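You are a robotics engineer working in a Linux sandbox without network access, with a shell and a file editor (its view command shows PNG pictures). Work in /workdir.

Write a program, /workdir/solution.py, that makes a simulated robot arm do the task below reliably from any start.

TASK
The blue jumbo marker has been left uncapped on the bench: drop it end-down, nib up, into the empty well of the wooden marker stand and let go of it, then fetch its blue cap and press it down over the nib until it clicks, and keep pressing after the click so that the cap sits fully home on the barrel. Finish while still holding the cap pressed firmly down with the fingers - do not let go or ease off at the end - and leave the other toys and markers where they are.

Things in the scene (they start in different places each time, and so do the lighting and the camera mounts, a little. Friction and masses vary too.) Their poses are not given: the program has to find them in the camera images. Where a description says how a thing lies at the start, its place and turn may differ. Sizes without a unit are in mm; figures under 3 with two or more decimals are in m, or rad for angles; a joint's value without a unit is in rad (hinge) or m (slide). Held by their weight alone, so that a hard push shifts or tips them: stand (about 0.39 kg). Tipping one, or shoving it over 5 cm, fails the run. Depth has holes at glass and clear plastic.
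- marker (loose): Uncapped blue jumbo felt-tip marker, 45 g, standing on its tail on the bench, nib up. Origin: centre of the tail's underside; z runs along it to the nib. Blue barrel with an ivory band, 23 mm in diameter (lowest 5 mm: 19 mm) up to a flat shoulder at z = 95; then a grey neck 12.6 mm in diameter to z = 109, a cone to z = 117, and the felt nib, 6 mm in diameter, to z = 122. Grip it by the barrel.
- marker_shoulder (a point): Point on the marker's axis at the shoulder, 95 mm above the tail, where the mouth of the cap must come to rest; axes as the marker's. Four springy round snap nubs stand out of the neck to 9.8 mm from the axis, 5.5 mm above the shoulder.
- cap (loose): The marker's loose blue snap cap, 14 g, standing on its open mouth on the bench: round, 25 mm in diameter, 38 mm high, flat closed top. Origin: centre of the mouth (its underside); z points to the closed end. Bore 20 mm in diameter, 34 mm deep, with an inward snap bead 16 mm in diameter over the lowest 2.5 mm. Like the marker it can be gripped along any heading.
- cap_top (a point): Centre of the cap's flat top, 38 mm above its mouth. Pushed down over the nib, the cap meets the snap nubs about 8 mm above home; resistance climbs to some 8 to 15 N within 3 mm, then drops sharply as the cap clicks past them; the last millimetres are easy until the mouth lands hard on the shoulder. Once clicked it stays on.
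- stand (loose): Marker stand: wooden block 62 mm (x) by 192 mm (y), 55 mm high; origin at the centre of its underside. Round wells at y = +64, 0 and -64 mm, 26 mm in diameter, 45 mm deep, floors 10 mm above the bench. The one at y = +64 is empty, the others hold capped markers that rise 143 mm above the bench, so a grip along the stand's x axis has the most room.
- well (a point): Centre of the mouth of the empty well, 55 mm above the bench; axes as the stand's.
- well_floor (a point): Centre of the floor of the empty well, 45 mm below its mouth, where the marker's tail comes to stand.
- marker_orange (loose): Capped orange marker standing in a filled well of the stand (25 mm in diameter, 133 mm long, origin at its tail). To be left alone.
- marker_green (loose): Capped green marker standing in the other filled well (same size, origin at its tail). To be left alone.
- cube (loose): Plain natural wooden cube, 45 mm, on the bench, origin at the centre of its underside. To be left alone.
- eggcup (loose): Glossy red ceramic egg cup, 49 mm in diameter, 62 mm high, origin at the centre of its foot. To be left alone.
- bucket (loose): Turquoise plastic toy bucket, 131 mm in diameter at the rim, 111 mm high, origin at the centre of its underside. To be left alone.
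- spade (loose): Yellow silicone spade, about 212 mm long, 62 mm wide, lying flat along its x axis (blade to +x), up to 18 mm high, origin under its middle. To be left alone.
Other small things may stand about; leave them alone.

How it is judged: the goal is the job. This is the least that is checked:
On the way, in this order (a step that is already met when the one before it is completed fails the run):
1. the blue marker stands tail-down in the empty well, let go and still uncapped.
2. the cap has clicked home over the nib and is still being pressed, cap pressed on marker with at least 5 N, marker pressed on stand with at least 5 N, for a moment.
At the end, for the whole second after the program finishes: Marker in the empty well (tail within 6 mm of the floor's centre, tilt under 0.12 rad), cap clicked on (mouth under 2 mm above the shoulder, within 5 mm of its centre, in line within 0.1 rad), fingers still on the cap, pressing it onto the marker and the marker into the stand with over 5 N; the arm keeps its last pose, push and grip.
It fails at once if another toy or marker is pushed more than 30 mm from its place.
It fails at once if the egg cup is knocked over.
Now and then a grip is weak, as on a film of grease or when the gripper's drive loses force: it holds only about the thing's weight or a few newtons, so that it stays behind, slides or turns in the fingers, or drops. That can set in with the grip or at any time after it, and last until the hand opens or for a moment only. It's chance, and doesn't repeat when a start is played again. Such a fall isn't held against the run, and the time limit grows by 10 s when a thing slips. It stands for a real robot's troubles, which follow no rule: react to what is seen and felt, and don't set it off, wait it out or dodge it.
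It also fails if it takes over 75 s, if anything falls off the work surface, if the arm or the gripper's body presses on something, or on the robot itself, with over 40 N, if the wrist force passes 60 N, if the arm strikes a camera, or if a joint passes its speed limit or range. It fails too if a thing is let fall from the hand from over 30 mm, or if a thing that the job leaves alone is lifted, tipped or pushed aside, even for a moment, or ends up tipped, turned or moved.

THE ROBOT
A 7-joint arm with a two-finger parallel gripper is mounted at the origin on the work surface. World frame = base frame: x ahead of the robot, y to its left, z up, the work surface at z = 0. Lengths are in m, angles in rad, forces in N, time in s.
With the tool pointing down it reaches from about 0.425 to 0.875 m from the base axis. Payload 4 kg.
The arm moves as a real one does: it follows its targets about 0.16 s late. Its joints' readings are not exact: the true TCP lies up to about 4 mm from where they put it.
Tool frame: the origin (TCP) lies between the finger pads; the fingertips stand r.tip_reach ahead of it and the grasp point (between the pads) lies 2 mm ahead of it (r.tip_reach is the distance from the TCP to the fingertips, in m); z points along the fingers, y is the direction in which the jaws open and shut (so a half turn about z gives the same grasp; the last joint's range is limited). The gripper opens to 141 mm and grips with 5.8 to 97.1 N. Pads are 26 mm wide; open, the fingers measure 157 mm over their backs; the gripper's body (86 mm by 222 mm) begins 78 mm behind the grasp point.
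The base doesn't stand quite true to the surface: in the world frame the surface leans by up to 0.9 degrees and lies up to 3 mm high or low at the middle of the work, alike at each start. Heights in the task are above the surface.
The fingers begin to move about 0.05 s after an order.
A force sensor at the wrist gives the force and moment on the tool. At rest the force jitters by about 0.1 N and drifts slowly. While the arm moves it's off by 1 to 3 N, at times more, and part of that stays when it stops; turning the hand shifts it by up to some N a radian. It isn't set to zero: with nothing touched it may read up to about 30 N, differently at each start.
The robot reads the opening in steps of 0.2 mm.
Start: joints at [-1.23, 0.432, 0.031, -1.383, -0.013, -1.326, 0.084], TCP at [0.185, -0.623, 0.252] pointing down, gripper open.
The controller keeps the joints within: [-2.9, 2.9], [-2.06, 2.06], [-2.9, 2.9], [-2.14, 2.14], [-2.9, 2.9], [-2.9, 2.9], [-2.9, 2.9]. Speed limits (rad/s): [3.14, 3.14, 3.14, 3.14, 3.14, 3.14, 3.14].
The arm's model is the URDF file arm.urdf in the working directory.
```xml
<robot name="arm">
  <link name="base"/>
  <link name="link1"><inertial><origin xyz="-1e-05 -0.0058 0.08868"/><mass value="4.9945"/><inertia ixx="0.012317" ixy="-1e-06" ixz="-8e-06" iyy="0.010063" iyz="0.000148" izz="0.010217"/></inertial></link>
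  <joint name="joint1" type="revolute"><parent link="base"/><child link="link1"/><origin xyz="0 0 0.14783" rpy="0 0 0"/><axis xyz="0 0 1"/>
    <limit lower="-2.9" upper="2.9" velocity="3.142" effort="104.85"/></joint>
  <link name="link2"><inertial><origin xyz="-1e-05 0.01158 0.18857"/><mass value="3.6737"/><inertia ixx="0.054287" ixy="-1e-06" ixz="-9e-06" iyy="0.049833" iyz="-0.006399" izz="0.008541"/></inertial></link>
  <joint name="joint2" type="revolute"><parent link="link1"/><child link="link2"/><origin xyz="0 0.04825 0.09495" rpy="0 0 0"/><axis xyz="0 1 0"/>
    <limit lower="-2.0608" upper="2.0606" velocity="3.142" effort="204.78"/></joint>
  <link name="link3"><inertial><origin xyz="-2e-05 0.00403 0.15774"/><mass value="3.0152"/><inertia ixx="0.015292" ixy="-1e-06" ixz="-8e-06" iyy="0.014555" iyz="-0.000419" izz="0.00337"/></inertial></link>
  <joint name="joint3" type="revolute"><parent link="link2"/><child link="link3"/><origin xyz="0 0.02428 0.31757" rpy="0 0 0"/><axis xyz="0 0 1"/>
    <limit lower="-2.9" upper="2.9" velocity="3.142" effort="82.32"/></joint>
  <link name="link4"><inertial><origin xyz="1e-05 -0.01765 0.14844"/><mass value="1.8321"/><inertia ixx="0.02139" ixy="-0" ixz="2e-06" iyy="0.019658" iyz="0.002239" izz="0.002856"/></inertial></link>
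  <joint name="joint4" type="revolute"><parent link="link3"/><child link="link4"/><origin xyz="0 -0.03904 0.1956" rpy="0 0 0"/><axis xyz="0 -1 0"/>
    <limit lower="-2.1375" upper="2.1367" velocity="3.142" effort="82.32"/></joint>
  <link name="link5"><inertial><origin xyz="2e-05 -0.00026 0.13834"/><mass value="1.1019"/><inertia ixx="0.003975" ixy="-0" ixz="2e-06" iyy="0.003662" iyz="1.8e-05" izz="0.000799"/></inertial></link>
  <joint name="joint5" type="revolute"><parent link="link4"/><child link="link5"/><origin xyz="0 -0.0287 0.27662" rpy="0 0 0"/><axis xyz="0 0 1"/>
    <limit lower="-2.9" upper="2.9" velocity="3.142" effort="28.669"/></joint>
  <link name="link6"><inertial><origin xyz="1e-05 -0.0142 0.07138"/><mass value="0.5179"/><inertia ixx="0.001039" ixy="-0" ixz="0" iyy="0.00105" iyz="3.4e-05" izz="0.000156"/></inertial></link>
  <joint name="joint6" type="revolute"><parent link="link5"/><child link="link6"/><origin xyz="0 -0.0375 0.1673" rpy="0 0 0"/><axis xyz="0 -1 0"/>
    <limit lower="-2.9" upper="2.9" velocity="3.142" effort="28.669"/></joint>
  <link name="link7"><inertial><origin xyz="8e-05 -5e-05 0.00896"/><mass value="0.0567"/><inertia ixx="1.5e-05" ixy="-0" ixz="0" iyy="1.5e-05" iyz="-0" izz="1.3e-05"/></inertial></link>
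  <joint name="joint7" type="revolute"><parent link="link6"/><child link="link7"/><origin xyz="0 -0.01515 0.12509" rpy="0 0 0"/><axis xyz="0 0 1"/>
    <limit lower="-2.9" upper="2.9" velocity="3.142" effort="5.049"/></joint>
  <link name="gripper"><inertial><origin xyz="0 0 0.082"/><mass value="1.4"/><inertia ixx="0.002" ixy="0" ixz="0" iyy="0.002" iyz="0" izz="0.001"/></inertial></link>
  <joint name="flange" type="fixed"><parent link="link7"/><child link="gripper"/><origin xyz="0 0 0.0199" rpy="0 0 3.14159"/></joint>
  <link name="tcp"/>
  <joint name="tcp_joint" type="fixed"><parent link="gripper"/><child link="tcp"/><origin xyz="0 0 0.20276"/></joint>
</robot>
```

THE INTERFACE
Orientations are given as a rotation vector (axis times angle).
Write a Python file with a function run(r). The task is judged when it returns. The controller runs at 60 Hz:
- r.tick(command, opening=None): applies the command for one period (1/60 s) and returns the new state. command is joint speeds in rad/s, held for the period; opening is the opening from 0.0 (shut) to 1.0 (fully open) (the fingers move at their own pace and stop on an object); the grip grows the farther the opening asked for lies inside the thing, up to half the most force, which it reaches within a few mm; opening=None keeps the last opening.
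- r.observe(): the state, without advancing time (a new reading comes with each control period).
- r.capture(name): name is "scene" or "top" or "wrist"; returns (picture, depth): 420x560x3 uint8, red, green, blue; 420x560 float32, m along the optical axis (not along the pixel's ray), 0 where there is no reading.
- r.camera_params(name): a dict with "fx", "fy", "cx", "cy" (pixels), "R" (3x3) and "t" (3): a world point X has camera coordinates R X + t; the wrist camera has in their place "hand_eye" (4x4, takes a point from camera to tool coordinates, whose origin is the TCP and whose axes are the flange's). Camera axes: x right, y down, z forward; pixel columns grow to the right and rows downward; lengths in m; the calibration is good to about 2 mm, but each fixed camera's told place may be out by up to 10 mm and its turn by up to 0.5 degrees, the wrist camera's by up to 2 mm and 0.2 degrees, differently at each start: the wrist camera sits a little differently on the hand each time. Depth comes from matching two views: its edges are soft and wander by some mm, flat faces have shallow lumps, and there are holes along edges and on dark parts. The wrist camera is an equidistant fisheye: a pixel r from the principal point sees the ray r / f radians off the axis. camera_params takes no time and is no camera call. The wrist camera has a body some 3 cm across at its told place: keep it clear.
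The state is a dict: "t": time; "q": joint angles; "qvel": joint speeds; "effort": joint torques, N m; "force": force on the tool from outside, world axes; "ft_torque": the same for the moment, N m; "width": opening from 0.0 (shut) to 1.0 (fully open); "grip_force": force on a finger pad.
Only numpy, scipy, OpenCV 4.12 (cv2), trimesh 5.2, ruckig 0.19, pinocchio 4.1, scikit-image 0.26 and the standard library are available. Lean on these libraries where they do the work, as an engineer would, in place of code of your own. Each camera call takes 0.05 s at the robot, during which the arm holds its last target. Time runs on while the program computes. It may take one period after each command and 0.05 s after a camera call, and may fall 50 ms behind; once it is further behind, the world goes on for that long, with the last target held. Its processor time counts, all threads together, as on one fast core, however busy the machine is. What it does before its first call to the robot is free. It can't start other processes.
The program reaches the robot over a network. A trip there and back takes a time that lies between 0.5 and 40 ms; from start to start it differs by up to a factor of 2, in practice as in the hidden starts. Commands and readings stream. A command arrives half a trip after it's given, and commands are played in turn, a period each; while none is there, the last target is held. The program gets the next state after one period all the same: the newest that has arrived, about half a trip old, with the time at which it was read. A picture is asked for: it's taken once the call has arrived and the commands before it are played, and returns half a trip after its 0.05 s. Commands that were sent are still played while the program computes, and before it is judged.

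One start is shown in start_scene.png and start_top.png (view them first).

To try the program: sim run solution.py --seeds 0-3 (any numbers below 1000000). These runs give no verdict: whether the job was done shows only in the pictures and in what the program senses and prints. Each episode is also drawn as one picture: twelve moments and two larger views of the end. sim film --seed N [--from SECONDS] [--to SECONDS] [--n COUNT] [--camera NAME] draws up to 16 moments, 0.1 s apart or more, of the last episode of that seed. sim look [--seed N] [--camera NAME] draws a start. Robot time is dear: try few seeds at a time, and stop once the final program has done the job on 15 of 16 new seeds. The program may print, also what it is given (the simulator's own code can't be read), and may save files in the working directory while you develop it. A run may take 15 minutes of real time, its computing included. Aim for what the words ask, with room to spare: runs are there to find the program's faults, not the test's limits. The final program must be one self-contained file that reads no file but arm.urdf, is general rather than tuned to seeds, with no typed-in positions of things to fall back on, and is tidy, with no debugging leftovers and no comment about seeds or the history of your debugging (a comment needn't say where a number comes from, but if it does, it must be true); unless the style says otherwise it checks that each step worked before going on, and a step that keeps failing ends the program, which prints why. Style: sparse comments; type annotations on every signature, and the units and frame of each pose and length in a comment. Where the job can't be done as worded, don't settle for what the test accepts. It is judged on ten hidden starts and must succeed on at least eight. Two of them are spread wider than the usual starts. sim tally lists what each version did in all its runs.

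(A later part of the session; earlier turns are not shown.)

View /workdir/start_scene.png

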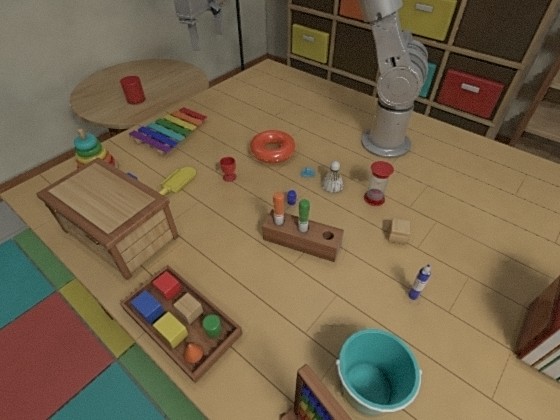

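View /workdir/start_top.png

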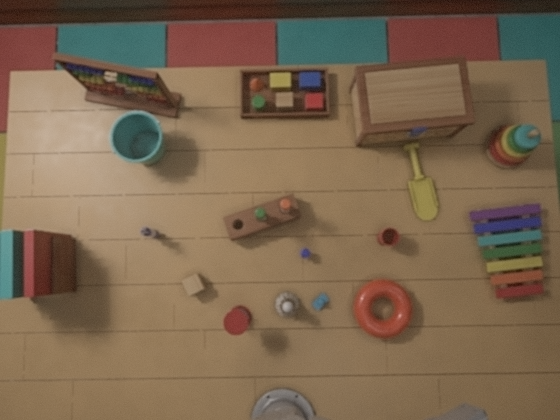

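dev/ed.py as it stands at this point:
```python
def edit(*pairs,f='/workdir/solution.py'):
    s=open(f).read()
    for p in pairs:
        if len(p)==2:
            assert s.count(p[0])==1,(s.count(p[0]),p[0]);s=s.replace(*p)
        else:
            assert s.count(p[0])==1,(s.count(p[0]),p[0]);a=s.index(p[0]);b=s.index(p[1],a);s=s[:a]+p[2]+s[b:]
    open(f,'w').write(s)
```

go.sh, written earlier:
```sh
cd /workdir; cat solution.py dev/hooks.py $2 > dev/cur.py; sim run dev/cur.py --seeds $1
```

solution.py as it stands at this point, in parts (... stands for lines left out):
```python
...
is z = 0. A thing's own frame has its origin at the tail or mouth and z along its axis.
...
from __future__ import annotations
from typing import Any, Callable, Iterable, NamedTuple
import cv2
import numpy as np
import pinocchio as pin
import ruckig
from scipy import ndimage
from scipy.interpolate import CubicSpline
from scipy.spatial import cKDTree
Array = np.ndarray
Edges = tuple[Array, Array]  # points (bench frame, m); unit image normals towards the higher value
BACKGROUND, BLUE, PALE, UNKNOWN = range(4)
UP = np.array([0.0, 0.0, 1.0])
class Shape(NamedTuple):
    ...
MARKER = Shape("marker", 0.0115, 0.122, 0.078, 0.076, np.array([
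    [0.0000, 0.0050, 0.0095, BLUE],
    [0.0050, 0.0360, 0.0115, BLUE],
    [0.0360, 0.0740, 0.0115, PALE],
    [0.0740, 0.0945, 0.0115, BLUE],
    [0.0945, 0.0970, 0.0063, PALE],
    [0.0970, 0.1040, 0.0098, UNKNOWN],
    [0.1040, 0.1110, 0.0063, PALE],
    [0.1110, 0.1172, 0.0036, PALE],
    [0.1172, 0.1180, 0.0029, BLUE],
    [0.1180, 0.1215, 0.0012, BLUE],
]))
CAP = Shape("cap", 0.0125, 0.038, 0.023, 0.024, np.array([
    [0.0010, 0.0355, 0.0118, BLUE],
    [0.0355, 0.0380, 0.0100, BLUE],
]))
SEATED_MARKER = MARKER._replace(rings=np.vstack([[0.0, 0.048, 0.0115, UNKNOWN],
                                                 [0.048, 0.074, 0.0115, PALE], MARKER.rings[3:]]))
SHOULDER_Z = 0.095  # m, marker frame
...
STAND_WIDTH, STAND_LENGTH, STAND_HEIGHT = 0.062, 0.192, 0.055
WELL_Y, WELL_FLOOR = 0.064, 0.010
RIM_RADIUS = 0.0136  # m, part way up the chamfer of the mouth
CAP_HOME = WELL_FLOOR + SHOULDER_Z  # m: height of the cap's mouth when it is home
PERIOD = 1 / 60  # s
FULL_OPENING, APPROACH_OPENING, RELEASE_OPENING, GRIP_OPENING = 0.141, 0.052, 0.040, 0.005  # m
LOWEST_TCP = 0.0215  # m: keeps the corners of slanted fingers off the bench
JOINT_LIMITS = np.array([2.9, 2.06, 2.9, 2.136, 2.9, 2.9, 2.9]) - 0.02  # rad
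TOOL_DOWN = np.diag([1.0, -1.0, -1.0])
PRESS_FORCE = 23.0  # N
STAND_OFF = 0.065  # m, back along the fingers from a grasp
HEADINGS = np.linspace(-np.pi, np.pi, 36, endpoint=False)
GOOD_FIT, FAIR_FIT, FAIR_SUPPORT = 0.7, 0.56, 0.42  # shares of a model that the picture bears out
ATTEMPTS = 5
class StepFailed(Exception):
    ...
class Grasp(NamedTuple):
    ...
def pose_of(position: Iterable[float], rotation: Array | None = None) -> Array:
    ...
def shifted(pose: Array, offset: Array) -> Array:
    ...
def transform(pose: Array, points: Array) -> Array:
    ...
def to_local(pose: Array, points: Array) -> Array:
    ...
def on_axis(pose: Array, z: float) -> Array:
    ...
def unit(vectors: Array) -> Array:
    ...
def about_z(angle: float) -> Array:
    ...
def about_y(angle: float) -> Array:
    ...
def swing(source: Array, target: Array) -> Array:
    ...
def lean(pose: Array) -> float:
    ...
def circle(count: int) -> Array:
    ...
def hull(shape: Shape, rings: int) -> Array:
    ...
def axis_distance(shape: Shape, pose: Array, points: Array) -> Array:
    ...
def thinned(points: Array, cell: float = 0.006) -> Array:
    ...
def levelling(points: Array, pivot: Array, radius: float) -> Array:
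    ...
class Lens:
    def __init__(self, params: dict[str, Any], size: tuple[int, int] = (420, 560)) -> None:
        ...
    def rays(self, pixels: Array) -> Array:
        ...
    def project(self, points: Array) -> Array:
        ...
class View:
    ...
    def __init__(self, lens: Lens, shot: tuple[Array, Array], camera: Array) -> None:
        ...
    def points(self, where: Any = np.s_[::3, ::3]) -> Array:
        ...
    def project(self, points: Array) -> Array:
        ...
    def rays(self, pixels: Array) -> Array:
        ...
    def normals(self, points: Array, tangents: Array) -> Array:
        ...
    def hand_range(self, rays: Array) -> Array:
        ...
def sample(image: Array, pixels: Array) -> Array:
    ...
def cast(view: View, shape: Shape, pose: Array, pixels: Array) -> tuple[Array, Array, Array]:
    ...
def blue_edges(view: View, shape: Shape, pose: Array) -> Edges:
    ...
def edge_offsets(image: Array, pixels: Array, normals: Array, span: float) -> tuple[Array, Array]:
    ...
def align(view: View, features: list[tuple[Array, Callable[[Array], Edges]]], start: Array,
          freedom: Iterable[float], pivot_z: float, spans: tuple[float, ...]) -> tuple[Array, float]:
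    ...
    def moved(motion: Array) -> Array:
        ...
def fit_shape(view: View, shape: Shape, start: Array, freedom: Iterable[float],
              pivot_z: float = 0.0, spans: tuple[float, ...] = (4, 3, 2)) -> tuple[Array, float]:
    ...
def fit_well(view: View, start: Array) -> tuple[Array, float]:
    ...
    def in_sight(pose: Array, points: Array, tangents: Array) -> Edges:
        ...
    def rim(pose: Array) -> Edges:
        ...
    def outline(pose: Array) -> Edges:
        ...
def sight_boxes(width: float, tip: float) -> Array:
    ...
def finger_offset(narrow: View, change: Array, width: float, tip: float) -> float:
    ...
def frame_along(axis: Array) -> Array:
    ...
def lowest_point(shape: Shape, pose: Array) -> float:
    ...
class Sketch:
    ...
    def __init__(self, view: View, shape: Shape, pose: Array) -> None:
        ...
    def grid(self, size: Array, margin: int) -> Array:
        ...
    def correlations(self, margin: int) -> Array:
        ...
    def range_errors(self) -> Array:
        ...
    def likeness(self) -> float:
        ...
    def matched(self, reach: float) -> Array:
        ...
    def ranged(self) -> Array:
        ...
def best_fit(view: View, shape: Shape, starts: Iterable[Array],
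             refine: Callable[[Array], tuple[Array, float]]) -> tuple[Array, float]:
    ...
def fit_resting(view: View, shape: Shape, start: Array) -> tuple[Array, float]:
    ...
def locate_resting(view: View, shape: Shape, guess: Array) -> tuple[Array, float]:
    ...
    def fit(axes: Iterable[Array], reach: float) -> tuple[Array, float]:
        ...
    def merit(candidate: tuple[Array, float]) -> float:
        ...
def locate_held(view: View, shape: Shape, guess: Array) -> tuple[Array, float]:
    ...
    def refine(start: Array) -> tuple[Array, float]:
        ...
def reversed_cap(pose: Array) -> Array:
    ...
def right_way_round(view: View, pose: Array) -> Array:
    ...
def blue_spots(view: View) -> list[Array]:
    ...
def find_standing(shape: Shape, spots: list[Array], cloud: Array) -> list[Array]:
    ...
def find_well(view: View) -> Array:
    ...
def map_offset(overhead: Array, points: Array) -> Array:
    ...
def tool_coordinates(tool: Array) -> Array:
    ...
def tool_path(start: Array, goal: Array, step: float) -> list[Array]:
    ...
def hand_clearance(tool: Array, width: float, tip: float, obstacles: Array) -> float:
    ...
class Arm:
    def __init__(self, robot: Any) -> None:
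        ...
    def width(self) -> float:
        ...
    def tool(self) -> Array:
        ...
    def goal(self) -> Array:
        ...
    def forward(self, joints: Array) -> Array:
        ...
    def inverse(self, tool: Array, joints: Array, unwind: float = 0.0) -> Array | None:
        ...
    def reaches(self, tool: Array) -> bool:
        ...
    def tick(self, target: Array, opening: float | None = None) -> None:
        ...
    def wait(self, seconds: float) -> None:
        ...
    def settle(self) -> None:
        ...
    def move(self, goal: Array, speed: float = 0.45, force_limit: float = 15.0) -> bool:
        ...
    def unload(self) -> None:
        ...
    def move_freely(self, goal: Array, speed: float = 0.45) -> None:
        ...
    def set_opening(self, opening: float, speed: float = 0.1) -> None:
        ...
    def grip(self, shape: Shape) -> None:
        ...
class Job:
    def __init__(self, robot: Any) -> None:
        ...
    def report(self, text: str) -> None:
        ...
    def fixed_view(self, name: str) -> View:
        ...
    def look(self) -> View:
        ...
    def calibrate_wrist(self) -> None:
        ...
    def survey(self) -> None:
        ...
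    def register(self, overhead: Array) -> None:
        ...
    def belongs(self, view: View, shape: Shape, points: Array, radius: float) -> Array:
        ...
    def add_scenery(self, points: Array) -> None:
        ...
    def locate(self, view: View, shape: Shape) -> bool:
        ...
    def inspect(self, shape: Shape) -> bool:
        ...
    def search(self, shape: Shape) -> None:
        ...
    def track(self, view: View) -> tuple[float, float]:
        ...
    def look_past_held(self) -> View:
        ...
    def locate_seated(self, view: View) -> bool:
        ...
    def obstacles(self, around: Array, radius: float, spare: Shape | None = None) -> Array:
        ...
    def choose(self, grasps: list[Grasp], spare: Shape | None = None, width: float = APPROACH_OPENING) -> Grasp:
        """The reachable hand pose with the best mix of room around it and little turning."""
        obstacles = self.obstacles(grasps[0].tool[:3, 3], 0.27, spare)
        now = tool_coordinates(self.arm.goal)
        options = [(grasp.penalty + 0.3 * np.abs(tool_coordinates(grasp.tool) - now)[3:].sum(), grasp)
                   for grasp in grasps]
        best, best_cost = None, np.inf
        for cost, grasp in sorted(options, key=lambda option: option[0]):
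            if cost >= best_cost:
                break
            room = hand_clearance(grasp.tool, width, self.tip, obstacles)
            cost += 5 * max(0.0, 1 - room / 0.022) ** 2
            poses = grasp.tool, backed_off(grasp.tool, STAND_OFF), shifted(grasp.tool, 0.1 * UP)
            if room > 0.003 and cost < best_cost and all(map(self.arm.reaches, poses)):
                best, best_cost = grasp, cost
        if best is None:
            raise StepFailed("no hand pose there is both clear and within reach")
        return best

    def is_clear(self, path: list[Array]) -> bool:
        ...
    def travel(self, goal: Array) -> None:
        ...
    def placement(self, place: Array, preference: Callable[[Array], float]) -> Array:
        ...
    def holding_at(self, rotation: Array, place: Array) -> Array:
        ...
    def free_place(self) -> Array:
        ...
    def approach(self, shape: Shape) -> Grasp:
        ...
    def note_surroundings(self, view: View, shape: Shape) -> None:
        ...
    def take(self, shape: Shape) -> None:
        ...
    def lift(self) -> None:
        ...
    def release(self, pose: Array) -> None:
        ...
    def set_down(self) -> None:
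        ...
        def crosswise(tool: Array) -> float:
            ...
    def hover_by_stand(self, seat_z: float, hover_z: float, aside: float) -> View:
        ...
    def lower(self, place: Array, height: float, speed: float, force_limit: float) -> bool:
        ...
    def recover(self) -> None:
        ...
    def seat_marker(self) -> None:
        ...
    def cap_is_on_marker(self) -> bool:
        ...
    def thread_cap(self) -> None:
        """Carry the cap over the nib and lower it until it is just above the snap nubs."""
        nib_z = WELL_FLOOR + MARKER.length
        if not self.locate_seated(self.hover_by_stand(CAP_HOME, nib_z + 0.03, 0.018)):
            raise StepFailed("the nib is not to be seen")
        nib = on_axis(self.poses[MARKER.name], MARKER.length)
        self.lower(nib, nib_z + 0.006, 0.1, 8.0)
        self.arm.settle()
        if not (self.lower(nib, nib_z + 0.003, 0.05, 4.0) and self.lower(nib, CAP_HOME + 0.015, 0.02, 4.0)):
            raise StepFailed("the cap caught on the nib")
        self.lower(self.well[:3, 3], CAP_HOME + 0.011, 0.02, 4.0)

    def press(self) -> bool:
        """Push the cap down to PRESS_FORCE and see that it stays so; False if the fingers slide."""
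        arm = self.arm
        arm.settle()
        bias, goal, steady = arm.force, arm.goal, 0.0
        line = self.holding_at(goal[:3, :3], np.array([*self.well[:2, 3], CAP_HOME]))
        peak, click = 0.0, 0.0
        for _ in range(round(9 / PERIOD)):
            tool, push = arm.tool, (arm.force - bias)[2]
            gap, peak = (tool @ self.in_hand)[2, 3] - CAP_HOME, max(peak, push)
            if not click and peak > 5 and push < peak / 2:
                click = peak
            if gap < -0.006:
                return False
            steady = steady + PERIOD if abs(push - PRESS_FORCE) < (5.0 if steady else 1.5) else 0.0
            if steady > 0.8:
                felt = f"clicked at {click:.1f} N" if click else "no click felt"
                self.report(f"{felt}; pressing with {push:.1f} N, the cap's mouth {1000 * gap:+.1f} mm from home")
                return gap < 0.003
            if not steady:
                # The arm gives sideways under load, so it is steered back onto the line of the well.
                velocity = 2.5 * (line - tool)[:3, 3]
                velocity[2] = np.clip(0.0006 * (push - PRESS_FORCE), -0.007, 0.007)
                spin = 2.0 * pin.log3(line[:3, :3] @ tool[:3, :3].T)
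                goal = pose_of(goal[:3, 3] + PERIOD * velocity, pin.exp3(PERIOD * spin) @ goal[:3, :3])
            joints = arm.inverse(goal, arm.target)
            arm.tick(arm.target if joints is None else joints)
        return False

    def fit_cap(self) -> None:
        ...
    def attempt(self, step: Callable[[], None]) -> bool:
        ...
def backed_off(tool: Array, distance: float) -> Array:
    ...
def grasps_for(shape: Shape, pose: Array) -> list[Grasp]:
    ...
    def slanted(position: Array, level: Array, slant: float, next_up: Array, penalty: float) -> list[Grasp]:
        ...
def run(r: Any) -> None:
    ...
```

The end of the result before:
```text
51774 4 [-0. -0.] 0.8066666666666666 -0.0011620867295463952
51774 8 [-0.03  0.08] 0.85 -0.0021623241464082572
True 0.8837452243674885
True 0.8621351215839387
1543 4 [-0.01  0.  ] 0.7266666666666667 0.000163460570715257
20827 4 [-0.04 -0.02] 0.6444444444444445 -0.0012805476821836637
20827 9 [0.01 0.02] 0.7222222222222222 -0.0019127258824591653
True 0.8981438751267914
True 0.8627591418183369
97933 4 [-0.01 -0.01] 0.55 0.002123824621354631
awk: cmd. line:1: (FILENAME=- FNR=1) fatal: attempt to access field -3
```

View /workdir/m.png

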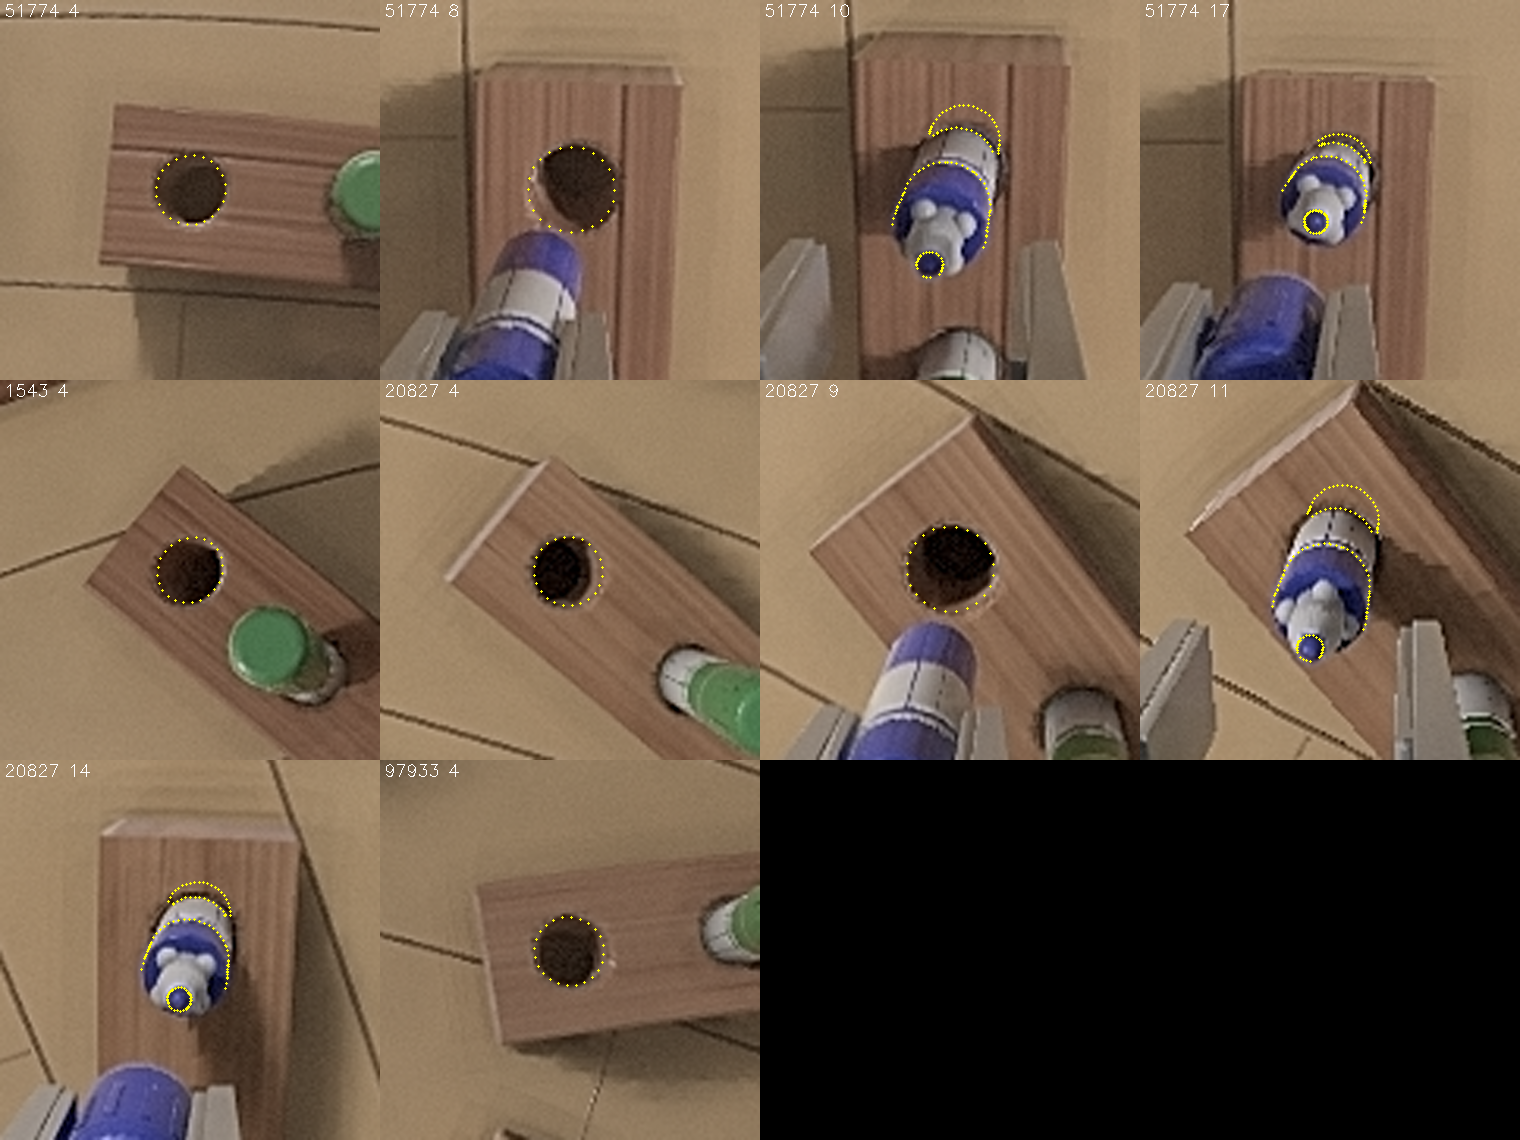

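```bash
cd /workdir; cat > dev/e4.py <<'E'
from ed import edit
edit(('room / 0.022','room / 0.018'),
('self.lower(self.well[:3, 3], CAP_HOME + 0.011','self.lower(self.poses[MARKER.name][:3, 3], CAP_HOME + 0.011'),
('np.array([*self.well[:2, 3], CAP_HOME]))','np.array([*self.poses[MARKER.name][:2, 3], CAP_HOME]))'))
E
python dev/e4.py; time sh dev/go.sh 0,3,4,5
```

```text
seed 0: ran (40.73 s, 0.53 s of it while the program computed)
  peaks (forces smoothed over 0.04 s; joint_speed as a share of its limit): {'wrist_N': 21.72, 'joint_speed': 0.32}
  printed:
      1.2 s  wrist camera corrected by +0.6 mm
              well [663.7 -62.8] [-0.6 -3.9] 0.74
      5.3 s     #5 locate marker [ 408.8 -171.1    0. ] [  0.   0. 100.] True q0.84 q0.96 q0.89
      9.0 s     #6 track marker [ 408.9 -171.5   13.3] [ -0.8  -1.2 100. ] hand[12.2 -1.  76. ] [-15.4   1.4] q0.83
      9.0 s  marker lifted; it slid 1.7 mm and turned 0.01 rad
     12.4 s     #7 track marker [648.1 -69.   86.1] [  0.7   0.3 100. ] hand[11.7 -0.8 78.6] [-14.4   1.2] q0.80
              well [666.3 -63.1] [ 2.6 -0.2] 0.76
     13.4 s     #8 track marker [665.8 -64.2  62.1] [  0.2   0.2 100. ] hand[11.5 -0.9 78.6] [-14.1   1.2] q0.79
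     18.0 s     #9 seated marker [666.  -62.9  10. ] [  1.3   1.7 100. ] True q0.90
     18.0 s  marker stands in the well, leaning 0.021 rad
     21.1 s     #10 locate cap [438.1  39.5   0. ] [  0.   0. 100.] True q0.95
     23.8 s  fit_cap: poor grip: 25.1 mm wide, 3 N
     26.2 s     #11 locate cap [437.8  39.4   0. ] [  0.   0. 100.] True q0.95
     29.5 s     #12 track cap [437.4  39.4  11.7] [  0.4   0.3 100. ] hand[ 3.3  0.1 23. ] [-14.6  -0. ] q0.94
     29.5 s  cap lifted; it slid 0.5 mm and turned 0.00 rad
     32.8 s     #13 track cap [649.1 -68.7 160.1] [  0.1   0.1 100. ] hand[ 3.2  0.2 23.3] [-14.3  -0. ] q0.90
     32.8 s     #13 seated marker [666.3 -63.2  10. ] [  0.3   1.5 100. ] True q0.83
     39.3 s  clicked at 8.2 N; pressing with 22.0 N, the cap's mouth -1.8 mm from home
     39.3 s  done: the cap is home and held down
    saved 81376
seed 3: ran (36.51 s, 0.58 s of it while the program computed)
  peaks (forces smoothed over 0.04 s; joint_speed as a share of its limit): {'wrist_N': 22.09, 'joint_speed': 0.52}
  printed:
      1.2 s  wrist camera corrected by +1.4 mm
              well [655.3  90.2] [3.5 1.1] 0.88
      5.6 s     #5 locate marker [ 492.2 -327.3    0. ] [  0.   0. 100.] True q0.88 q0.94 q0.77
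      9.3 s     #6 track marker [ 491.8 -327.9   10.9] [ -1.   -1.8 100. ] hand[ 0.5 -1.7 78.9] [-0.   2.2] q0.84
      9.3 s  marker lifted; it slid 2.5 mm and turned 0.02 rad
     13.3 s     #7 track marker [654.4  73.6  89.6] [ -0.2  -0.6 100. ] hand[ 0.3 -1.6 79.5] [0.1 1.9] q0.90
              well [656.3  89. ] [ 1.  -1.1] 0.95
     14.4 s     #8 track marker [657.4  89.6  59.2] [ -1.6  -0.5 100. ] hand[ 0.5 -0.3 82.1] [-0.1  0.3] q0.90
     19.0 s     #9 seated marker [656.1  88.4  10. ] [  0.    1.2 100. ] True q0.93
     19.0 s  marker stands in the well, leaning 0.012 rad
     21.8 s     #10 locate cap [616.6 171.9   0. ] [  0.   0. 100.] True q0.98
     25.2 s     #11 track cap [616.7 171.9  11.6] [  0.1  -0.2 100. ] hand[ 0.1  0.1 23. ] [-0.2 -0. ] q0.98
     25.2 s  cap lifted; it slid 0.2 mm and turned 0.00 rad
     27.8 s     #12 track cap [657.1  72.6 162.7] [ -0.   -0.1 100. ] hand[ 0.1  0.1 23.3] [-0.2 -0. ] q0.96
     27.8 s     #12 seated marker [656.2  88.3  10. ] [  0.2   0.5 100. ] True q0.94
     35.1 s  clicked at 11.9 N; pressing with 21.9 N, the cap's mouth -0.9 mm from home
     35.1 s  done: the cap is home and held down
    saved 49830
seed 4: ran (37.88 s, 0.58 s of it while the program computed)
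  peaks (forces smoothed over 0.04 s; joint_speed as a share of its limit): {'wrist_N': 22.44, 'joint_speed': 0.58}
  printed:
      1.2 s  wrist camera corrected by +1.3 mm
              well [595.3  99.7] [-0.9  7.7] 0.59
      5.8 s     #5 locate marker [457.3 195.    0. ] [  0.   0. 100.] True q0.75 q0.17 q0.82
      9.5 s     #6 track marker [457.2 194.8  11.3] [  0.1   0.4 100. ] hand[ 0.2  0.3 78.2] [ 0.1 -0.3] q0.82
      9.5 s  marker lifted; it slid 0.6 mm and turned 0.00 rad
     12.9 s     #7 track marker [599.   84.6  89.4] [  0.1  -0.1 100. ] hand[ 0.1  0.  79.1] [ 0.3 -0.2] q0.88
              well [596.7  99.1] [ 1.4 -0.6] 0.78
     13.8 s     #8 track marker [596.5 100.   61.8] [ -0.1   0.1 100. ] hand[-0.1  0.1 78.9] [ 0.4 -0.2] q0.87
     18.5 s     #9 seated marker [596.4  98.3  10. ] [ -0.3  -0.3 100. ] True q0.92
     18.5 s  marker stands in the well, leaning 0.004 rad
     22.3 s     #10 locate cap [ 373.1 -304.6    0. ] [  0.   0. 100.] True q0.93
     23.4 s     #11 locate cap [ 373.  -304.6    0. ] [  0.   0. 100.] True q0.94
     26.8 s     #12 track cap [ 372.8 -304.4   12. ] [  0.    0.1 100. ] hand[ 0.7  0.1 22.7] [ 0.1 -0.1] q0.94
     26.8 s  cap lifted; it slid 0.4 mm and turned 0.00 rad
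     30.3 s     #13 track cap [601.4  80.7 160.7] [  0.2  -0.3 100. ] hand[ 0.7  0.1 22.8] [ 0.2 -0.1] q0.84
     30.3 s     #13 seated marker [596.4  98.5  10. ] [ -0.4  -0.2 100. ] True q0.88
     36.4 s  clicked at 8.2 N; pressing with 22.2 N, the cap's mouth -0.3 mm from home
     36.4 s  done: the cap is home and held down
    saved 29660
seed 5: ran (39.72 s, 0.62 s of it while the program computed)
  peaks (forces smoothed over 0.04 s; joint_speed as a share of its limit): {'wrist_N': 22.0, 'joint_speed': 0.58}
  printed:
      1.2 s  wrist camera corrected by +0.8 mm
              well [702.3 143.1] [-0.  -0.2] 0.77
      6.2 s     #5 locate marker [553.9 -97.1   0. ] [  0.   0. 100.] True q0.91 q0.98 q0.83
      9.9 s     #6 track marker [554.  -97.5  11.6] [ -0.4  -0.3 100. ] hand[ 0.4 -0.5 77.7] [-0.3  0.5] q0.83
      9.9 s  marker lifted; it slid 0.6 mm and turned 0.00 rad
     13.5 s     #7 track marker [695.4 128.8  89.4] [  0.4  -0.2 100. ] hand[ 0.3 -0.7 78.1] [-0.2  0.7] q0.89
              well [701.1 142.7] [-1.2 -0.4] 0.81
     14.5 s     #8 track marker [701.1 143.3  61.6] [ -0.   -0.1 100. ] hand[ 0.3 -0.6 78.1] [-0.3  0.6] q0.89
     19.1 s     #9 seated marker [700.9 142.   10. ] [  0.    0.1 100. ] True q0.95
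     19.1 s  marker stands in the well, leaning 0.001 rad
     22.9 s     #10 locate cap [ 494.6 -334.8    0. ] [  0.   0. 100.] True q0.95
     24.1 s     #11 locate cap [ 494.5 -334.8    0. ] [  0.   0. 100.] True q0.95
     27.5 s     #12 track cap [ 494.9 -334.7   11.9] [ -0.4  -0.1 100. ] hand[ 0.3 -0.  22.6] [-0.4  0. ] q0.92
     27.5 s  cap lifted; it slid 0.6 mm and turned 0.00 rad
     31.1 s     #13 track cap [694.1 125.7 162.2] [  0.1  -0.8 100. ] hand[ 0.4  0.2 22.6] [-0.9  0. ] q0.89
     31.1 s     #13 seated marker [700.5 141.8  10. ] [  0.8   0.2 100. ] True q0.86
     38.3 s  clicked at 8.0 N; pressing with 21.9 N, the cap's mouth +0.9 mm from home
     38.3 s  done: the cap is home and held down
    saved 11383
seed 0 drawn, picture: /workdir/pics/film_13_0.png
seed 3 drawn, picture: /workdir/pics/film_13_3.png
seed 4 drawn, picture: /workdir/pics/film_13_4.png
seed 5 drawn, picture: /workdir/pics/film_13_5.png
4 run

real	0m52.841s
user	0m0.032s
sys	0m0.002s
```

```bash
cd /workdir; rm data/r{1543,62800,97933}.pkl; cat > dev/fault.py <<'E'
_F={}
def _arm(s,o,a,t):
    if s.held is not None and s.held.name==FAULT[0] and 'at' not in _F:_F['at']=s.arm.state['t']+FAULT[2]
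_wrap(Job,FAULT[1],_arm)
_tick=_R.tick
def _t2(s,c,o=None):
    if 'at' in _F and 'done' not in _F and _D['log'][-1]['t']>_F['at']:
        _F['done']=1;s.force_open=FAULT[3];s.ow=FAULT[4]/141;print('FAULT',_F['at'])
    return _tick(s,c,o)
_R.tick=_t2
VERBOSE=2
E
cat > dev/f.sh <<'E'
cd /workdir; (echo "FAULT=$2"; cat dev/fault.py) > dev/f_.py; sh dev/go.sh $1 dev/f_.py
E
sh dev/f.sh 6 "('marker','lift',0.6,20,32)"; sh dev/f.sh 7 "('cap','lift',0.9,20,32)"
```

```text
seed 6: ran (44.97 s, 0.56 s of it while the program computed)
  peaks (forces smoothed over 0.04 s; joint_speed as a share of its limit): {'wrist_N': 22.08, 'joint_speed': 0.58}
  printed:
      1.2 s  wrist camera corrected by +1.0 mm
              well [671.8 -27.9] [-0.1 -1.4] 0.66
      4.2 s     choose [-0.9  0.  -0. ] pen 0.0 room 22
      5.5 s     #5 locate marker [586.7   8.7   0. ] [  0.   0. 100.] True q0.69 q0.95 q0.77
      5.5 s     choose [-0.9  0.  -0. ] pen 0.0 room 19
      9.3 s     #6 track marker [587.    8.9  10.8] [ -0.4  -0.4 100. ] hand[ 0.4 -0.4 78.4] [-0.4  0.4] q0.84
      9.3 s  marker lifted; it slid 0.5 mm and turned 0.01 rad
      9.3 s     choose [102.4  -0.2  -0.3] pen -1.0 room 14
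    FAULT 9.8583
     10.5 s  seat_marker: nothing is left between the fingers
     11.5 s     choose [-0.9  0.  -0. ] pen 0.0 room 39
     13.0 s     #10 locate marker [590.4   7.2   0. ] [  0.   0. 100.] True q0.75
     13.0 s     choose [-0.7  0.  -0. ] pen 0.0 room 16
     14.1 s     #11 locate marker [590.1   7.7   0. ] [  0.   0. 100.] True q0.77
     14.1 s     choose [-0.8  0.  -0. ] pen 0.0 room 16
     17.8 s     #12 track marker [590.4   8.2  10.6] [ -0.4  -0.9 100. ] hand[ 0.7 -0.8 78.6] [-0.5  1. ] q0.81
     17.8 s  marker lifted; it slid 0.8 mm and turned 0.01 rad
     17.8 s     choose [102.4  -0.2  -0.6] pen -1.0 room 14
     21.9 s     #13 track marker [670.6 -43.8  89.9] [ -0.4  -0.5 100. ] hand[ 0.7 -0.6 79.1] [-0.6  0.5] q0.89
              well [673.6 -28.9] [ 1.9 -1. ] 0.77
     23.2 s     #14 track marker [673.7 -28.2  61.7] [ -0.  -0. 100.] hand[ 0.9 -0.7 79.1] [-0.7  0.5] q0.85
     27.8 s     #15 seated marker [673.8 -29.4  10. ] [ -0.6   0.1 100. ] True q0.90
     27.8 s  marker stands in the well, leaning 0.006 rad
     27.9 s     choose [105.5   0.   -0. ] pen 0.0 room 89
     30.8 s     #16 locate cap [529.4 134.9   0. ] [  0.   0. 100.] True q0.94
     30.8 s     choose [105.7   0.   -0. ] pen 0.0 room 87
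     34.1 s     #17 track cap [529.4 134.9  11.9] [  0.2  -0.3 100. ] hand[ 0.2  0.1 22.3] [-0.4 -0. ] q0.97
     34.1 s  cap lifted; it slid 0.5 mm and turned 0.00 rad
     34.1 s     choose [102.5  -0.3  -0. ] pen -1.0 room 32
     37.2 s     #18 track cap [671.4 -45.9 163.7] [ -0.   -0.6 100. ] hand[ 0.3  0.1 22.4] [-1. -0.] q0.92
     37.2 s     #18 seated marker [673.5 -29.4  10. ] [ -0.4  -0.2 100. ] True q0.87
     43.5 s  clicked at 8.1 N; pressing with 22.0 N, the cap's mouth +0.5 mm from home
     43.5 s  done: the cap is home and held down
    saved 60698
seed 6 drawn, picture: /workdir/pics/film_14_6.png
1 run
seed 7: ran (71.13 s, 0.82 s of it while the program computed)
  peaks (forces smoothed over 0.04 s; joint_speed as a share of its limit): {'wrist_N': 21.95, 'joint_speed': 0.57}
  printed:
      1.2 s  wrist camera corrected by +1.8 mm
              well [666.9 135.6] [-0.2 -3.3] 0.82
      4.3 s     choose [5.5 1.5 8.5] pen 1.5 room 106
      6.1 s     #5 locate marker [ 434.2 -117.2    0. ] [  0.   0. 100.] True q0.87 q0.95 q0.87
      6.1 s     choose [5.1 1.5 8.5] pen 1.5 room 92
      9.8 s     #6 track marker [ 435.1 -117.6   11.8] [ -1.2   0.3 100. ] hand[13.  -0.2 76.5] [-16.2  -0. ] q0.86
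      9.8 s  marker lifted; it slid 0.6 mm and turned 0.01 rad
      9.8 s     choose [68.5 -9.2  1.6] pen -1.0 room 15
     13.5 s     #7 track marker [661.4 120.6  87.8] [  0.3  -0.3 100. ] hand[13.  -0.1 77.3] [-16.1  -0.3] q0.81
              well [668.8 132.6] [ 1.9 -3.1] 0.74
     14.5 s     #8 track marker [668.6 132.7  61.4] [ -0.   -0.2 100. ] hand[13.2 -0.  77.4] [-16.3  -0.3] q0.77
     19.1 s     #9 seated marker [669.2 131.8  10. ] [ -0.8   0.  100. ] True q0.88
     19.1 s  marker stands in the well, leaning 0.008 rad
     19.2 s     choose [65.4  0.  -0. ] pen 0.0 room 39
     22.0 s     #10 locate cap [526.1 237.    0. ] [  0.   0. 100.] True q0.97
     22.0 s     choose [65.8  0.  -0. ] pen 0.0 room 29
     25.4 s     #11 track cap [526.1 237.2  11.8] [ -0.   -0.6 100. ] hand[ 0.3 -0.1 22.3] [-0.6 -0. ] q0.97
     25.4 s  cap lifted; it slid 0.5 mm and turned 0.01 rad
     25.4 s     choose [68.8 -0.3  0.1] pen -0.9 room 40
    FAULT 26.275
     26.9 s  fit_cap: nothing is left between the fingers
     28.9 s     choose [67.1  0.  -0. ] pen 0.0 room 160
     30.5 s     #15 locate cap [504.1 234.5  12.5] [-98.7 -16.3   0. ] True q0.39 q0.97
     30.8 s     choose [-16.1   0.   -0. ] pen 5.0 room 66
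     32.8 s     #16 locate cap [502.  236.5  12.5] [-98.4 -17.6   0. ] True q0.94
     32.8 s     choose [-15.6   0.   -0. ] pen 5.0 room 67
     36.2 s     #17 track cap [501.7 236.9  23.9] [-98.4 -17.6  -0.1] hand[18.9 -0.2  8.9] [-100.   -0.] q0.95
     36.2 s  cap lifted; it slid 0.3 mm and turned 0.00 rad
     36.2 s     choose [-86.3   0.1   0. ] pen 0.2 room 50
     38.7 s     #18 track cap [493.3 223.5  33.1] [-50.   86.6  -0.4] hand[18.7  0.   8.8] [-100.   -0.] q0.93
     41.4 s     choose [ 93.1 -39.  -22.5] pen 0.0 room 39
     44.0 s     #19 locate cap [497.7 218.6  12.5] [-51.4  85.8   0. ] True q0.90
     44.0 s     choose [ 94.7 -38.6 -23.1] pen 0.0 room 43
     47.5 s     #20 track cap [497.6 218.   24.6] [-51.4  85.8  -0.3] hand[-11.   -0.   23.1] [70.8 -0. ] q0.76
     47.5 s  cap lifted; it slid 0.3 mm and turned 0.00 rad
     47.5 s     choose [74.5 44.4  7.9] pen 0.0 room 24
     51.4 s     #21 track cap [483.6 240.1  25.3] [ -1.2  -0.2 100. ] hand[-10.1  -0.1  22.1] [70.8 -0. ] q0.89
     54.1 s     choose [83.7  0.  -0. ] pen 0.0 room 44
     56.4 s     #22 locate cap [485.9 237.9   0. ] [ -0.  -0. 100.] True q0.98
     56.4 s     choose [83.9  0.  -0. ] pen 0.0 room 43
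     59.8 s     #23 track cap [486.1 238.1  11.6] [  0.1  -0.5 100. ] hand[ 0.4 -0.1 22.8] [-0.5  0.1] q0.98
     59.8 s  cap lifted; it slid 0.4 mm and turned 0.01 rad
     59.8 s     choose [88.8 -0.3 -0.1] pen -1.0 room 34
     63.2 s     #24 track cap [666.4 114.8 163.9] [ -0.   -0.3 100. ] hand[ 0.5 -0.1 23.1] [-0.8  0.1] q0.96
     63.2 s     #24 seated marker [668.6 131.8  10. ] [  0.4   0.5 100. ] True q0.90
     69.7 s  clicked at 8.7 N; pressing with 21.9 N, the cap's mouth +0.2 mm from home
     69.7 s  done: the cap is home and held down
    saved 95298
seed 7 drawn, picture: /workdir/pics/film_15_7.png
1 run
```

View /workdir/pics/film_15_7.png

```bash
cd /workdir; sh dev/f.sh 8-9 "('marker','lift',1.5,20,32)"; sh dev/f.sh 10 "('cap','thread_cap',1.0,150,26)"
```

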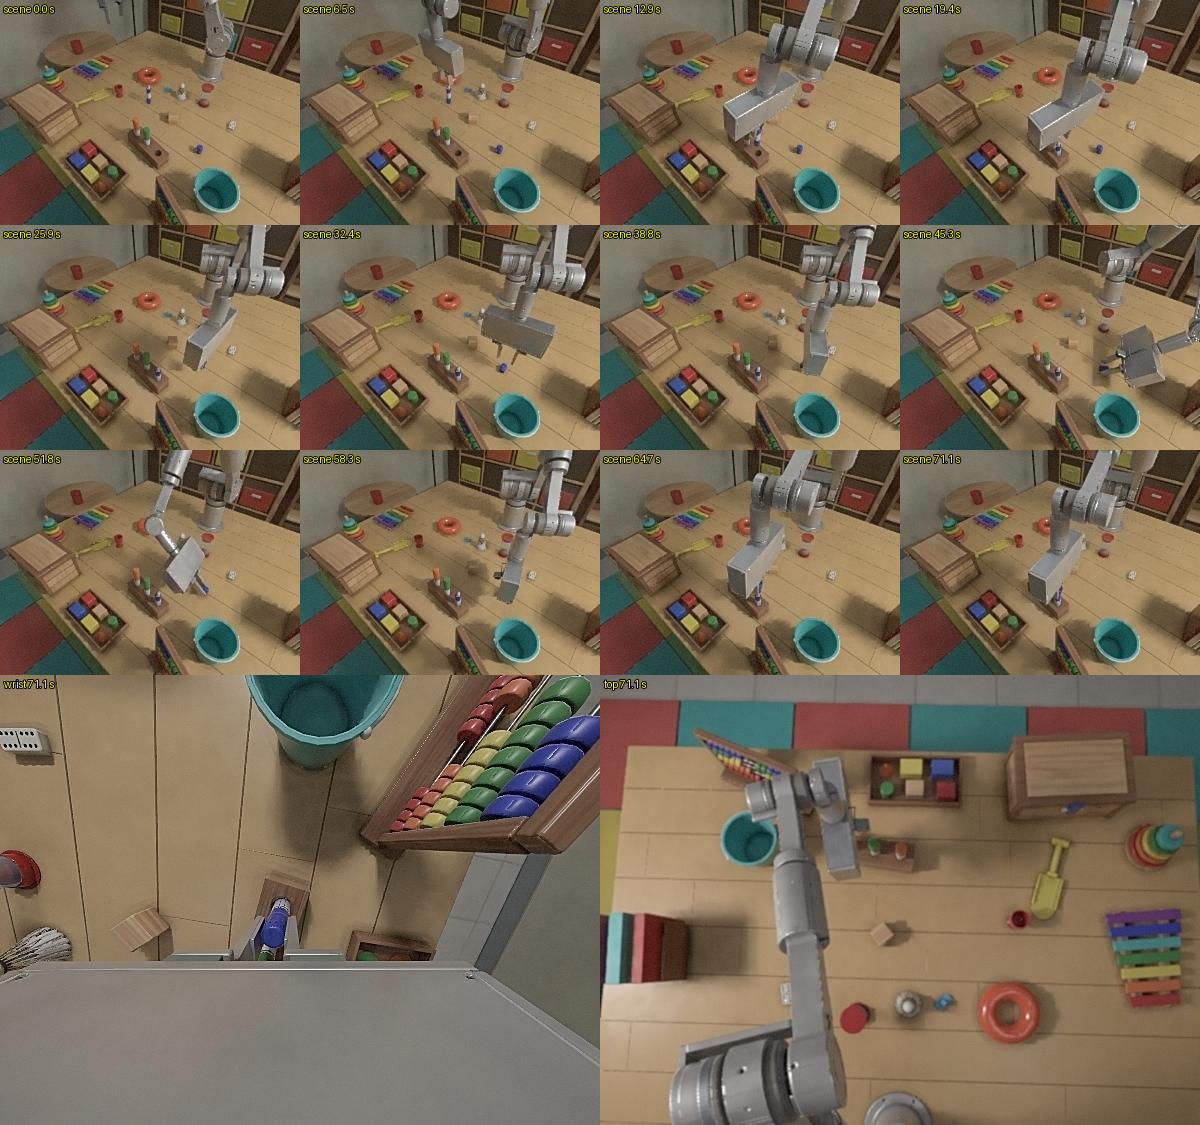

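```text
seed 8: stopped at 75.00 s: out of time (75.0 s, 1.0 s of it while the program computed)
  peaks (forces smoothed over 0.04 s; joint_speed as a share of its limit): {'wrist_N': 5.34, 'joint_speed': 0.59}
  printed:
      1.2 s  wrist camera corrected by +1.9 mm
              well [503.5 144.6] [ 0.5 -0.9] 0.89
      4.1 s     choose [-4.2  0.  -0. ] pen 0.0 room 60
      6.1 s     #5 locate marker [ 498.5 -136.9    0. ] [  0.   0. 100.] True q0.86 q0.93 q0.79
      6.1 s     choose [-4.6  0.  -0. ] pen 0.0 room 56
      9.8 s     #6 track marker [ 498.6 -136.9   10.8] [ -0.3  -0.4 100. ] hand[ 0.4 -0.6 78.7] [-0.2  0.6] q0.89
      9.8 s  marker lifted; it slid 0.7 mm and turned 0.01 rad
      9.8 s     choose [104.    0.1  -0.3] pen -1.0 room 14
    FAULT 11.3083
     11.9 s  seat_marker: nothing is left between the fingers
     13.2 s     choose [83.4  0.  -0. ] pen 0.0 room 83
     15.2 s     #10 locate marker [ 636.  -213.3   11.5] [46.8 88.4  0. ] True q0.35 q0.79
     15.3 s     choose [ 74.4 -39.8  21.1] pen 0.0 room 13
     17.1 s     #11 locate marker [ 638.4 -212.8   11.5] [45.3 89.1  0. ] True q0.81
     17.1 s     choose [ 75.2 -40.1  20.4] pen 0.0 room 9
     20.3 s     #12 track marker [ 637.4 -213.8   22.6] [45.2 89.2  0.3] hand[-47.   -0.1  61.9] [70.3  0.1] q0.85
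     20.3 s  marker lifted; it slid 0.6 mm and turned 0.01 rad
     20.3 s     choose [-126.9  -42.    15.3] pen -0.9 room 11
     25.2 s     #13 track marker [503.2 129.6  89.9] [ -0.5   0.4 100. ] hand[-47.2  -0.2  62.3] [70.2  0.5] q0.83
              well [503.5 144.6] [0. 0.] 0.0
     25.2 s  seat_marker: the well is not to be seen
     25.9 s     choose [-123.2  -41.8   15.5] pen 0.0 room 16
     28.8 s     #14 track marker [664.  148.3  19.6] [ -0.2  -0.2 100. ] hand[-47.6  -0.4  62.4] [70.4  0.7] q0.84
     31.4 s     choose [-122.6    0.    -0. ] pen 0.0 room 66
     34.0 s     #15 locate marker [662.3 149.8   0. ] [  0.   0. 100.] True q0.75
     34.0 s     choose [-122.8    0.    -0. ] pen 0.0 room 54
     37.9 s     #16 track marker [662.2 149.5  11.3] [  0.2   0.2 100. ] hand[-0.1  0.1 78.1] [-0.3 -0. ] q0.85
     37.9 s  marker lifted; it slid 0.2 mm and turned 0.00 rad
     37.9 s     choose [104.   -0.2  -0.1] pen -1.0 room 14
     43.0 s     #17 track marker [507.2 129.1  91.4] [  0.5   0.2 100. ] hand[-0.4 -0.3 78.2] [-0.   0.2] q0.91
              well [506.1 142.8] [ 2.6 -1.7] 0.88
     44.0 s     #18 track marker [506.3 142.2  61.7] [ -0.1  -0.  100. ] hand[-0.4 -0.2 78.3] [-0.   0.1] q0.89
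     48.6 s     #19 seated marker [506.  142.1  10. ] [ -0.2   0.9 100. ] True q0.94
     48.6 s  marker stands in the well, leaning 0.009 rad
     48.6 s     choose [113.7  14.7  17.6] pen 4.0 room 16
     51.5 s     #20 locate cap [377.3 184.8   0. ] [  0.   0. 100.] True q0.90
     51.5 s     choose [123.9  11.5  19.8] pen 4.0 room 15
     53.3 s     #21 locate cap [377.6 184.9   0. ] [  0.   0. 100.] True q0.90
     53.3 s     choose [123.9  11.5  19.8] pen 4.0 room 15
     56.7 s     #22 track cap [377.4 185.    8.2] [  0.1   0.  100. ] hand[-10.3   0.   24.1] [39.  0.] q0.95
     56.7 s  cap lifted; it slid 3.3 mm and turned 0.00 rad
     56.7 s     choose [144.3   7.9  21.6] pen -0.9 room 18
     60.0 s     #23 track cap [503.4 124.5 162.9] [ -0.3   0.1 100. ] hand[-10.5   0.   24.1] [39.2  0. ] q0.96
     60.0 s     #23 seated marker [506.  142.1  10. ] [ -0.2   0.9 100. ] False q0.33
     60.0 s  fit_cap: the nib is not to be seen
     60.8 s     choose [147.4   7.9  21.7] pen 0.0 room 26
     63.0 s     #24 track cap [663.7 148.5  19.2] [ -0.2  -0.  100. ] hand[-10.5  -0.1  24.2] [39.3  0. ] q0.97
     65.5 s     choose [147.4   0.   -0. ] pen 0.0 room 19
     67.0 s     #25 locate cap [663.1 148.4   0. ] [  0.   0. 100.] True q0.95
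     67.0 s     choose [127.4   0.   -0. ] pen 0.0 room 17
     68.2 s     #26 locate cap [662.9 148.1   0. ] [  0.   0. 100.] True q0.98
     68.2 s     choose [127.4   0.   -0. ] pen 0.0 room 17
     71.7 s     #27 track cap [662.8 148.4  12.4] [  0.2  -0.1 100. ] hand[-0.1  0.1 22.2] [-0.1  0. ] q0.95
     71.7 s  cap lifted; it slid 0.9 mm and turned 0.00 rad
     71.7 s     choose [124.2  -0.   -0.1] pen -1.0 room 29
     74.4 s     #28 track cap [516.3 127.8 163.6] [  0.1  -0.  100. ] hand[ 0.   0.2 22.1] [-0.5  0. ] q0.94
     74.4 s     #28 seated marker [506.4 142.4  10. ] [ -0.1   1.5 100. ] True q0.94
seed 9: ran (16.12 s, 0.62 s of it while the program computed)
  peaks (forces smoothed over 0.04 s; joint_speed as a share of its limit): {'wrist_N': 4.06, 'joint_speed': 0.59}
  printed:
      1.2 s  wrist camera corrected by +0.7 mm
              well [547.6  98.4] [5.8 5.8] 0.89
      4.2 s     choose [ 2.1  0.  -0. ] pen 0.0 room 29
      5.7 s     #5 locate marker [499.7 -16.9   0. ] [  0.   0. 100.] True q0.87 q0.95 q0.79
      5.7 s     choose [ 1.9  0.  -0. ] pen 0.0 room 23
      9.4 s     #6 track marker [499.3 -17.6  11.6] [  0.4  -0.9 100. ] hand[-0.  -0.5 78.2] [0.4 1. ] q0.82
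      9.4 s  marker lifted; it slid 1.3 mm and turned 0.01 rad
      9.4 s     choose [119.9   0.5  -0.3] pen -1.0 room 12
    FAULT 10.8667
     11.5 s  seat_marker: nothing is left between the fingers
     12.7 s     choose [93.8  0.  -0. ] pen 0.0 room 94
     14.2 s     #10 locate marker [328.2 -36.9  11.5] [-3.6 99.9  0. ] True q0.20 q0.79
     14.4 s  seat_marker: no hand pose there is both clear and within reach
     14.5 s  seat_marker: no hand pose there is both clear and within reach
     14.6 s  seat_marker: no hand pose there is both clear and within reach
     14.7 s  seat_marker: no hand pose there is both clear and within reach
     14.7 s  giving up: seat_marker failed 5 times
    saved 50133
seed 8 drawn, picture: /workdir/pics/film_17_8.png
seed 9 drawn, picture: /workdir/pics/film_17_9.png
2 run
seed 10: ran (39.82 s, 0.71 s of it while the program computed)
  peaks (forces smoothed over 0.04 s; joint_speed as a share of its limit): {'wrist_N': 3.99, 'joint_speed': 0.58}
  printed:
      1.2 s  wrist camera corrected by +2.7 mm
              well [655.1  82.2] [-0.8  1. ] 0.83
      4.5 s     choose [ 1.9  0.  -0. ] pen 0.0 room 52
      5.9 s     #5 locate marker [533.6 172.9   0. ] [  0.   0. 100.] True q0.77 q0.00 q0.81
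      5.9 s     choose [ 2.  0. -0.] pen 0.0 room 47
      9.6 s     #6 track marker [533.5 173.   10.7] [ -0.   0. 100.] hand[ 0.1 -0.1 78.8] [-0.  0.] q0.85
      9.6 s  marker lifted; it slid 0.9 mm and turned 0.00 rad
      9.6 s     choose [82.9 -0.  -0. ] pen -1.0 room 15
     12.7 s     #7 track marker [650.3  67.8  89.9] [ -0.2  -0.2 100. ] hand[ 0.  -0.1 79.2] [ 0.  -0.1] q0.88
              well [657.5  81.2] [ 2.4 -1. ] 0.88
     14.0 s     #8 track marker [657.4  81.1  61.4] [  0.   -0.1 100. ] hand[ 0.1 -0.2 79.4] [-0.1 -0. ] q0.89
     18.5 s     #9 seated marker [657.6  80.6  10. ] [ -0.3   0.4 100. ] True q0.88
     18.5 s  marker stands in the well, leaning 0.005 rad
     18.6 s     choose [78.6 -7.4  4.3] pen 1.5 room 57
     21.8 s     #10 locate cap [ 448.7 -150.8    0. ] [  0.   0. 100.] True q0.96
     21.8 s     choose [78.6  0.  -0. ] pen 0.0 room 58
     23.6 s     #11 locate cap [ 448.8 -150.4    0. ] [  0.   0. 100.] True q0.96
     23.6 s     choose [78.5  0.  -0. ] pen 0.0 room 58
     27.0 s     #12 track cap [ 449.3 -150.1   11.3] [ -0.2  -0.4 100. ] hand[ 0.7  0.  23.5] [-0.4  0. ] q0.95
     27.0 s  cap lifted; it slid 0.5 mm and turned 0.00 rad
     27.0 s     choose [83.  -0.2 -0. ] pen -1.0 room 40
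     30.2 s     #13 track cap [652.5  63.3 161.2] [  0.1  -0.3 100. ] hand[ 0.7  0.1 23.5] [-0.4  0. ] q0.93
     30.2 s     #13 seated marker [657.3  80.8  10. ] [ -0.2   0.3 100. ] True q0.89
    FAULT 34.3417
     37.7 s  fit_cap: the press did not hold the cap home
     37.9 s  fit_cap: no hand pose there is both clear and within reach
     38.0 s  fit_cap: no hand pose there is both clear and within reach
     38.2 s  fit_cap: no hand pose there is both clear and within reach
     38.3 s  fit_cap: no hand pose there is both clear and within reach
     38.3 s  giving up: fit_cap failed 5 times
    saved 50800
seed 10 drawn, picture: /workdir/pics/film_18_10.png
1 run
```

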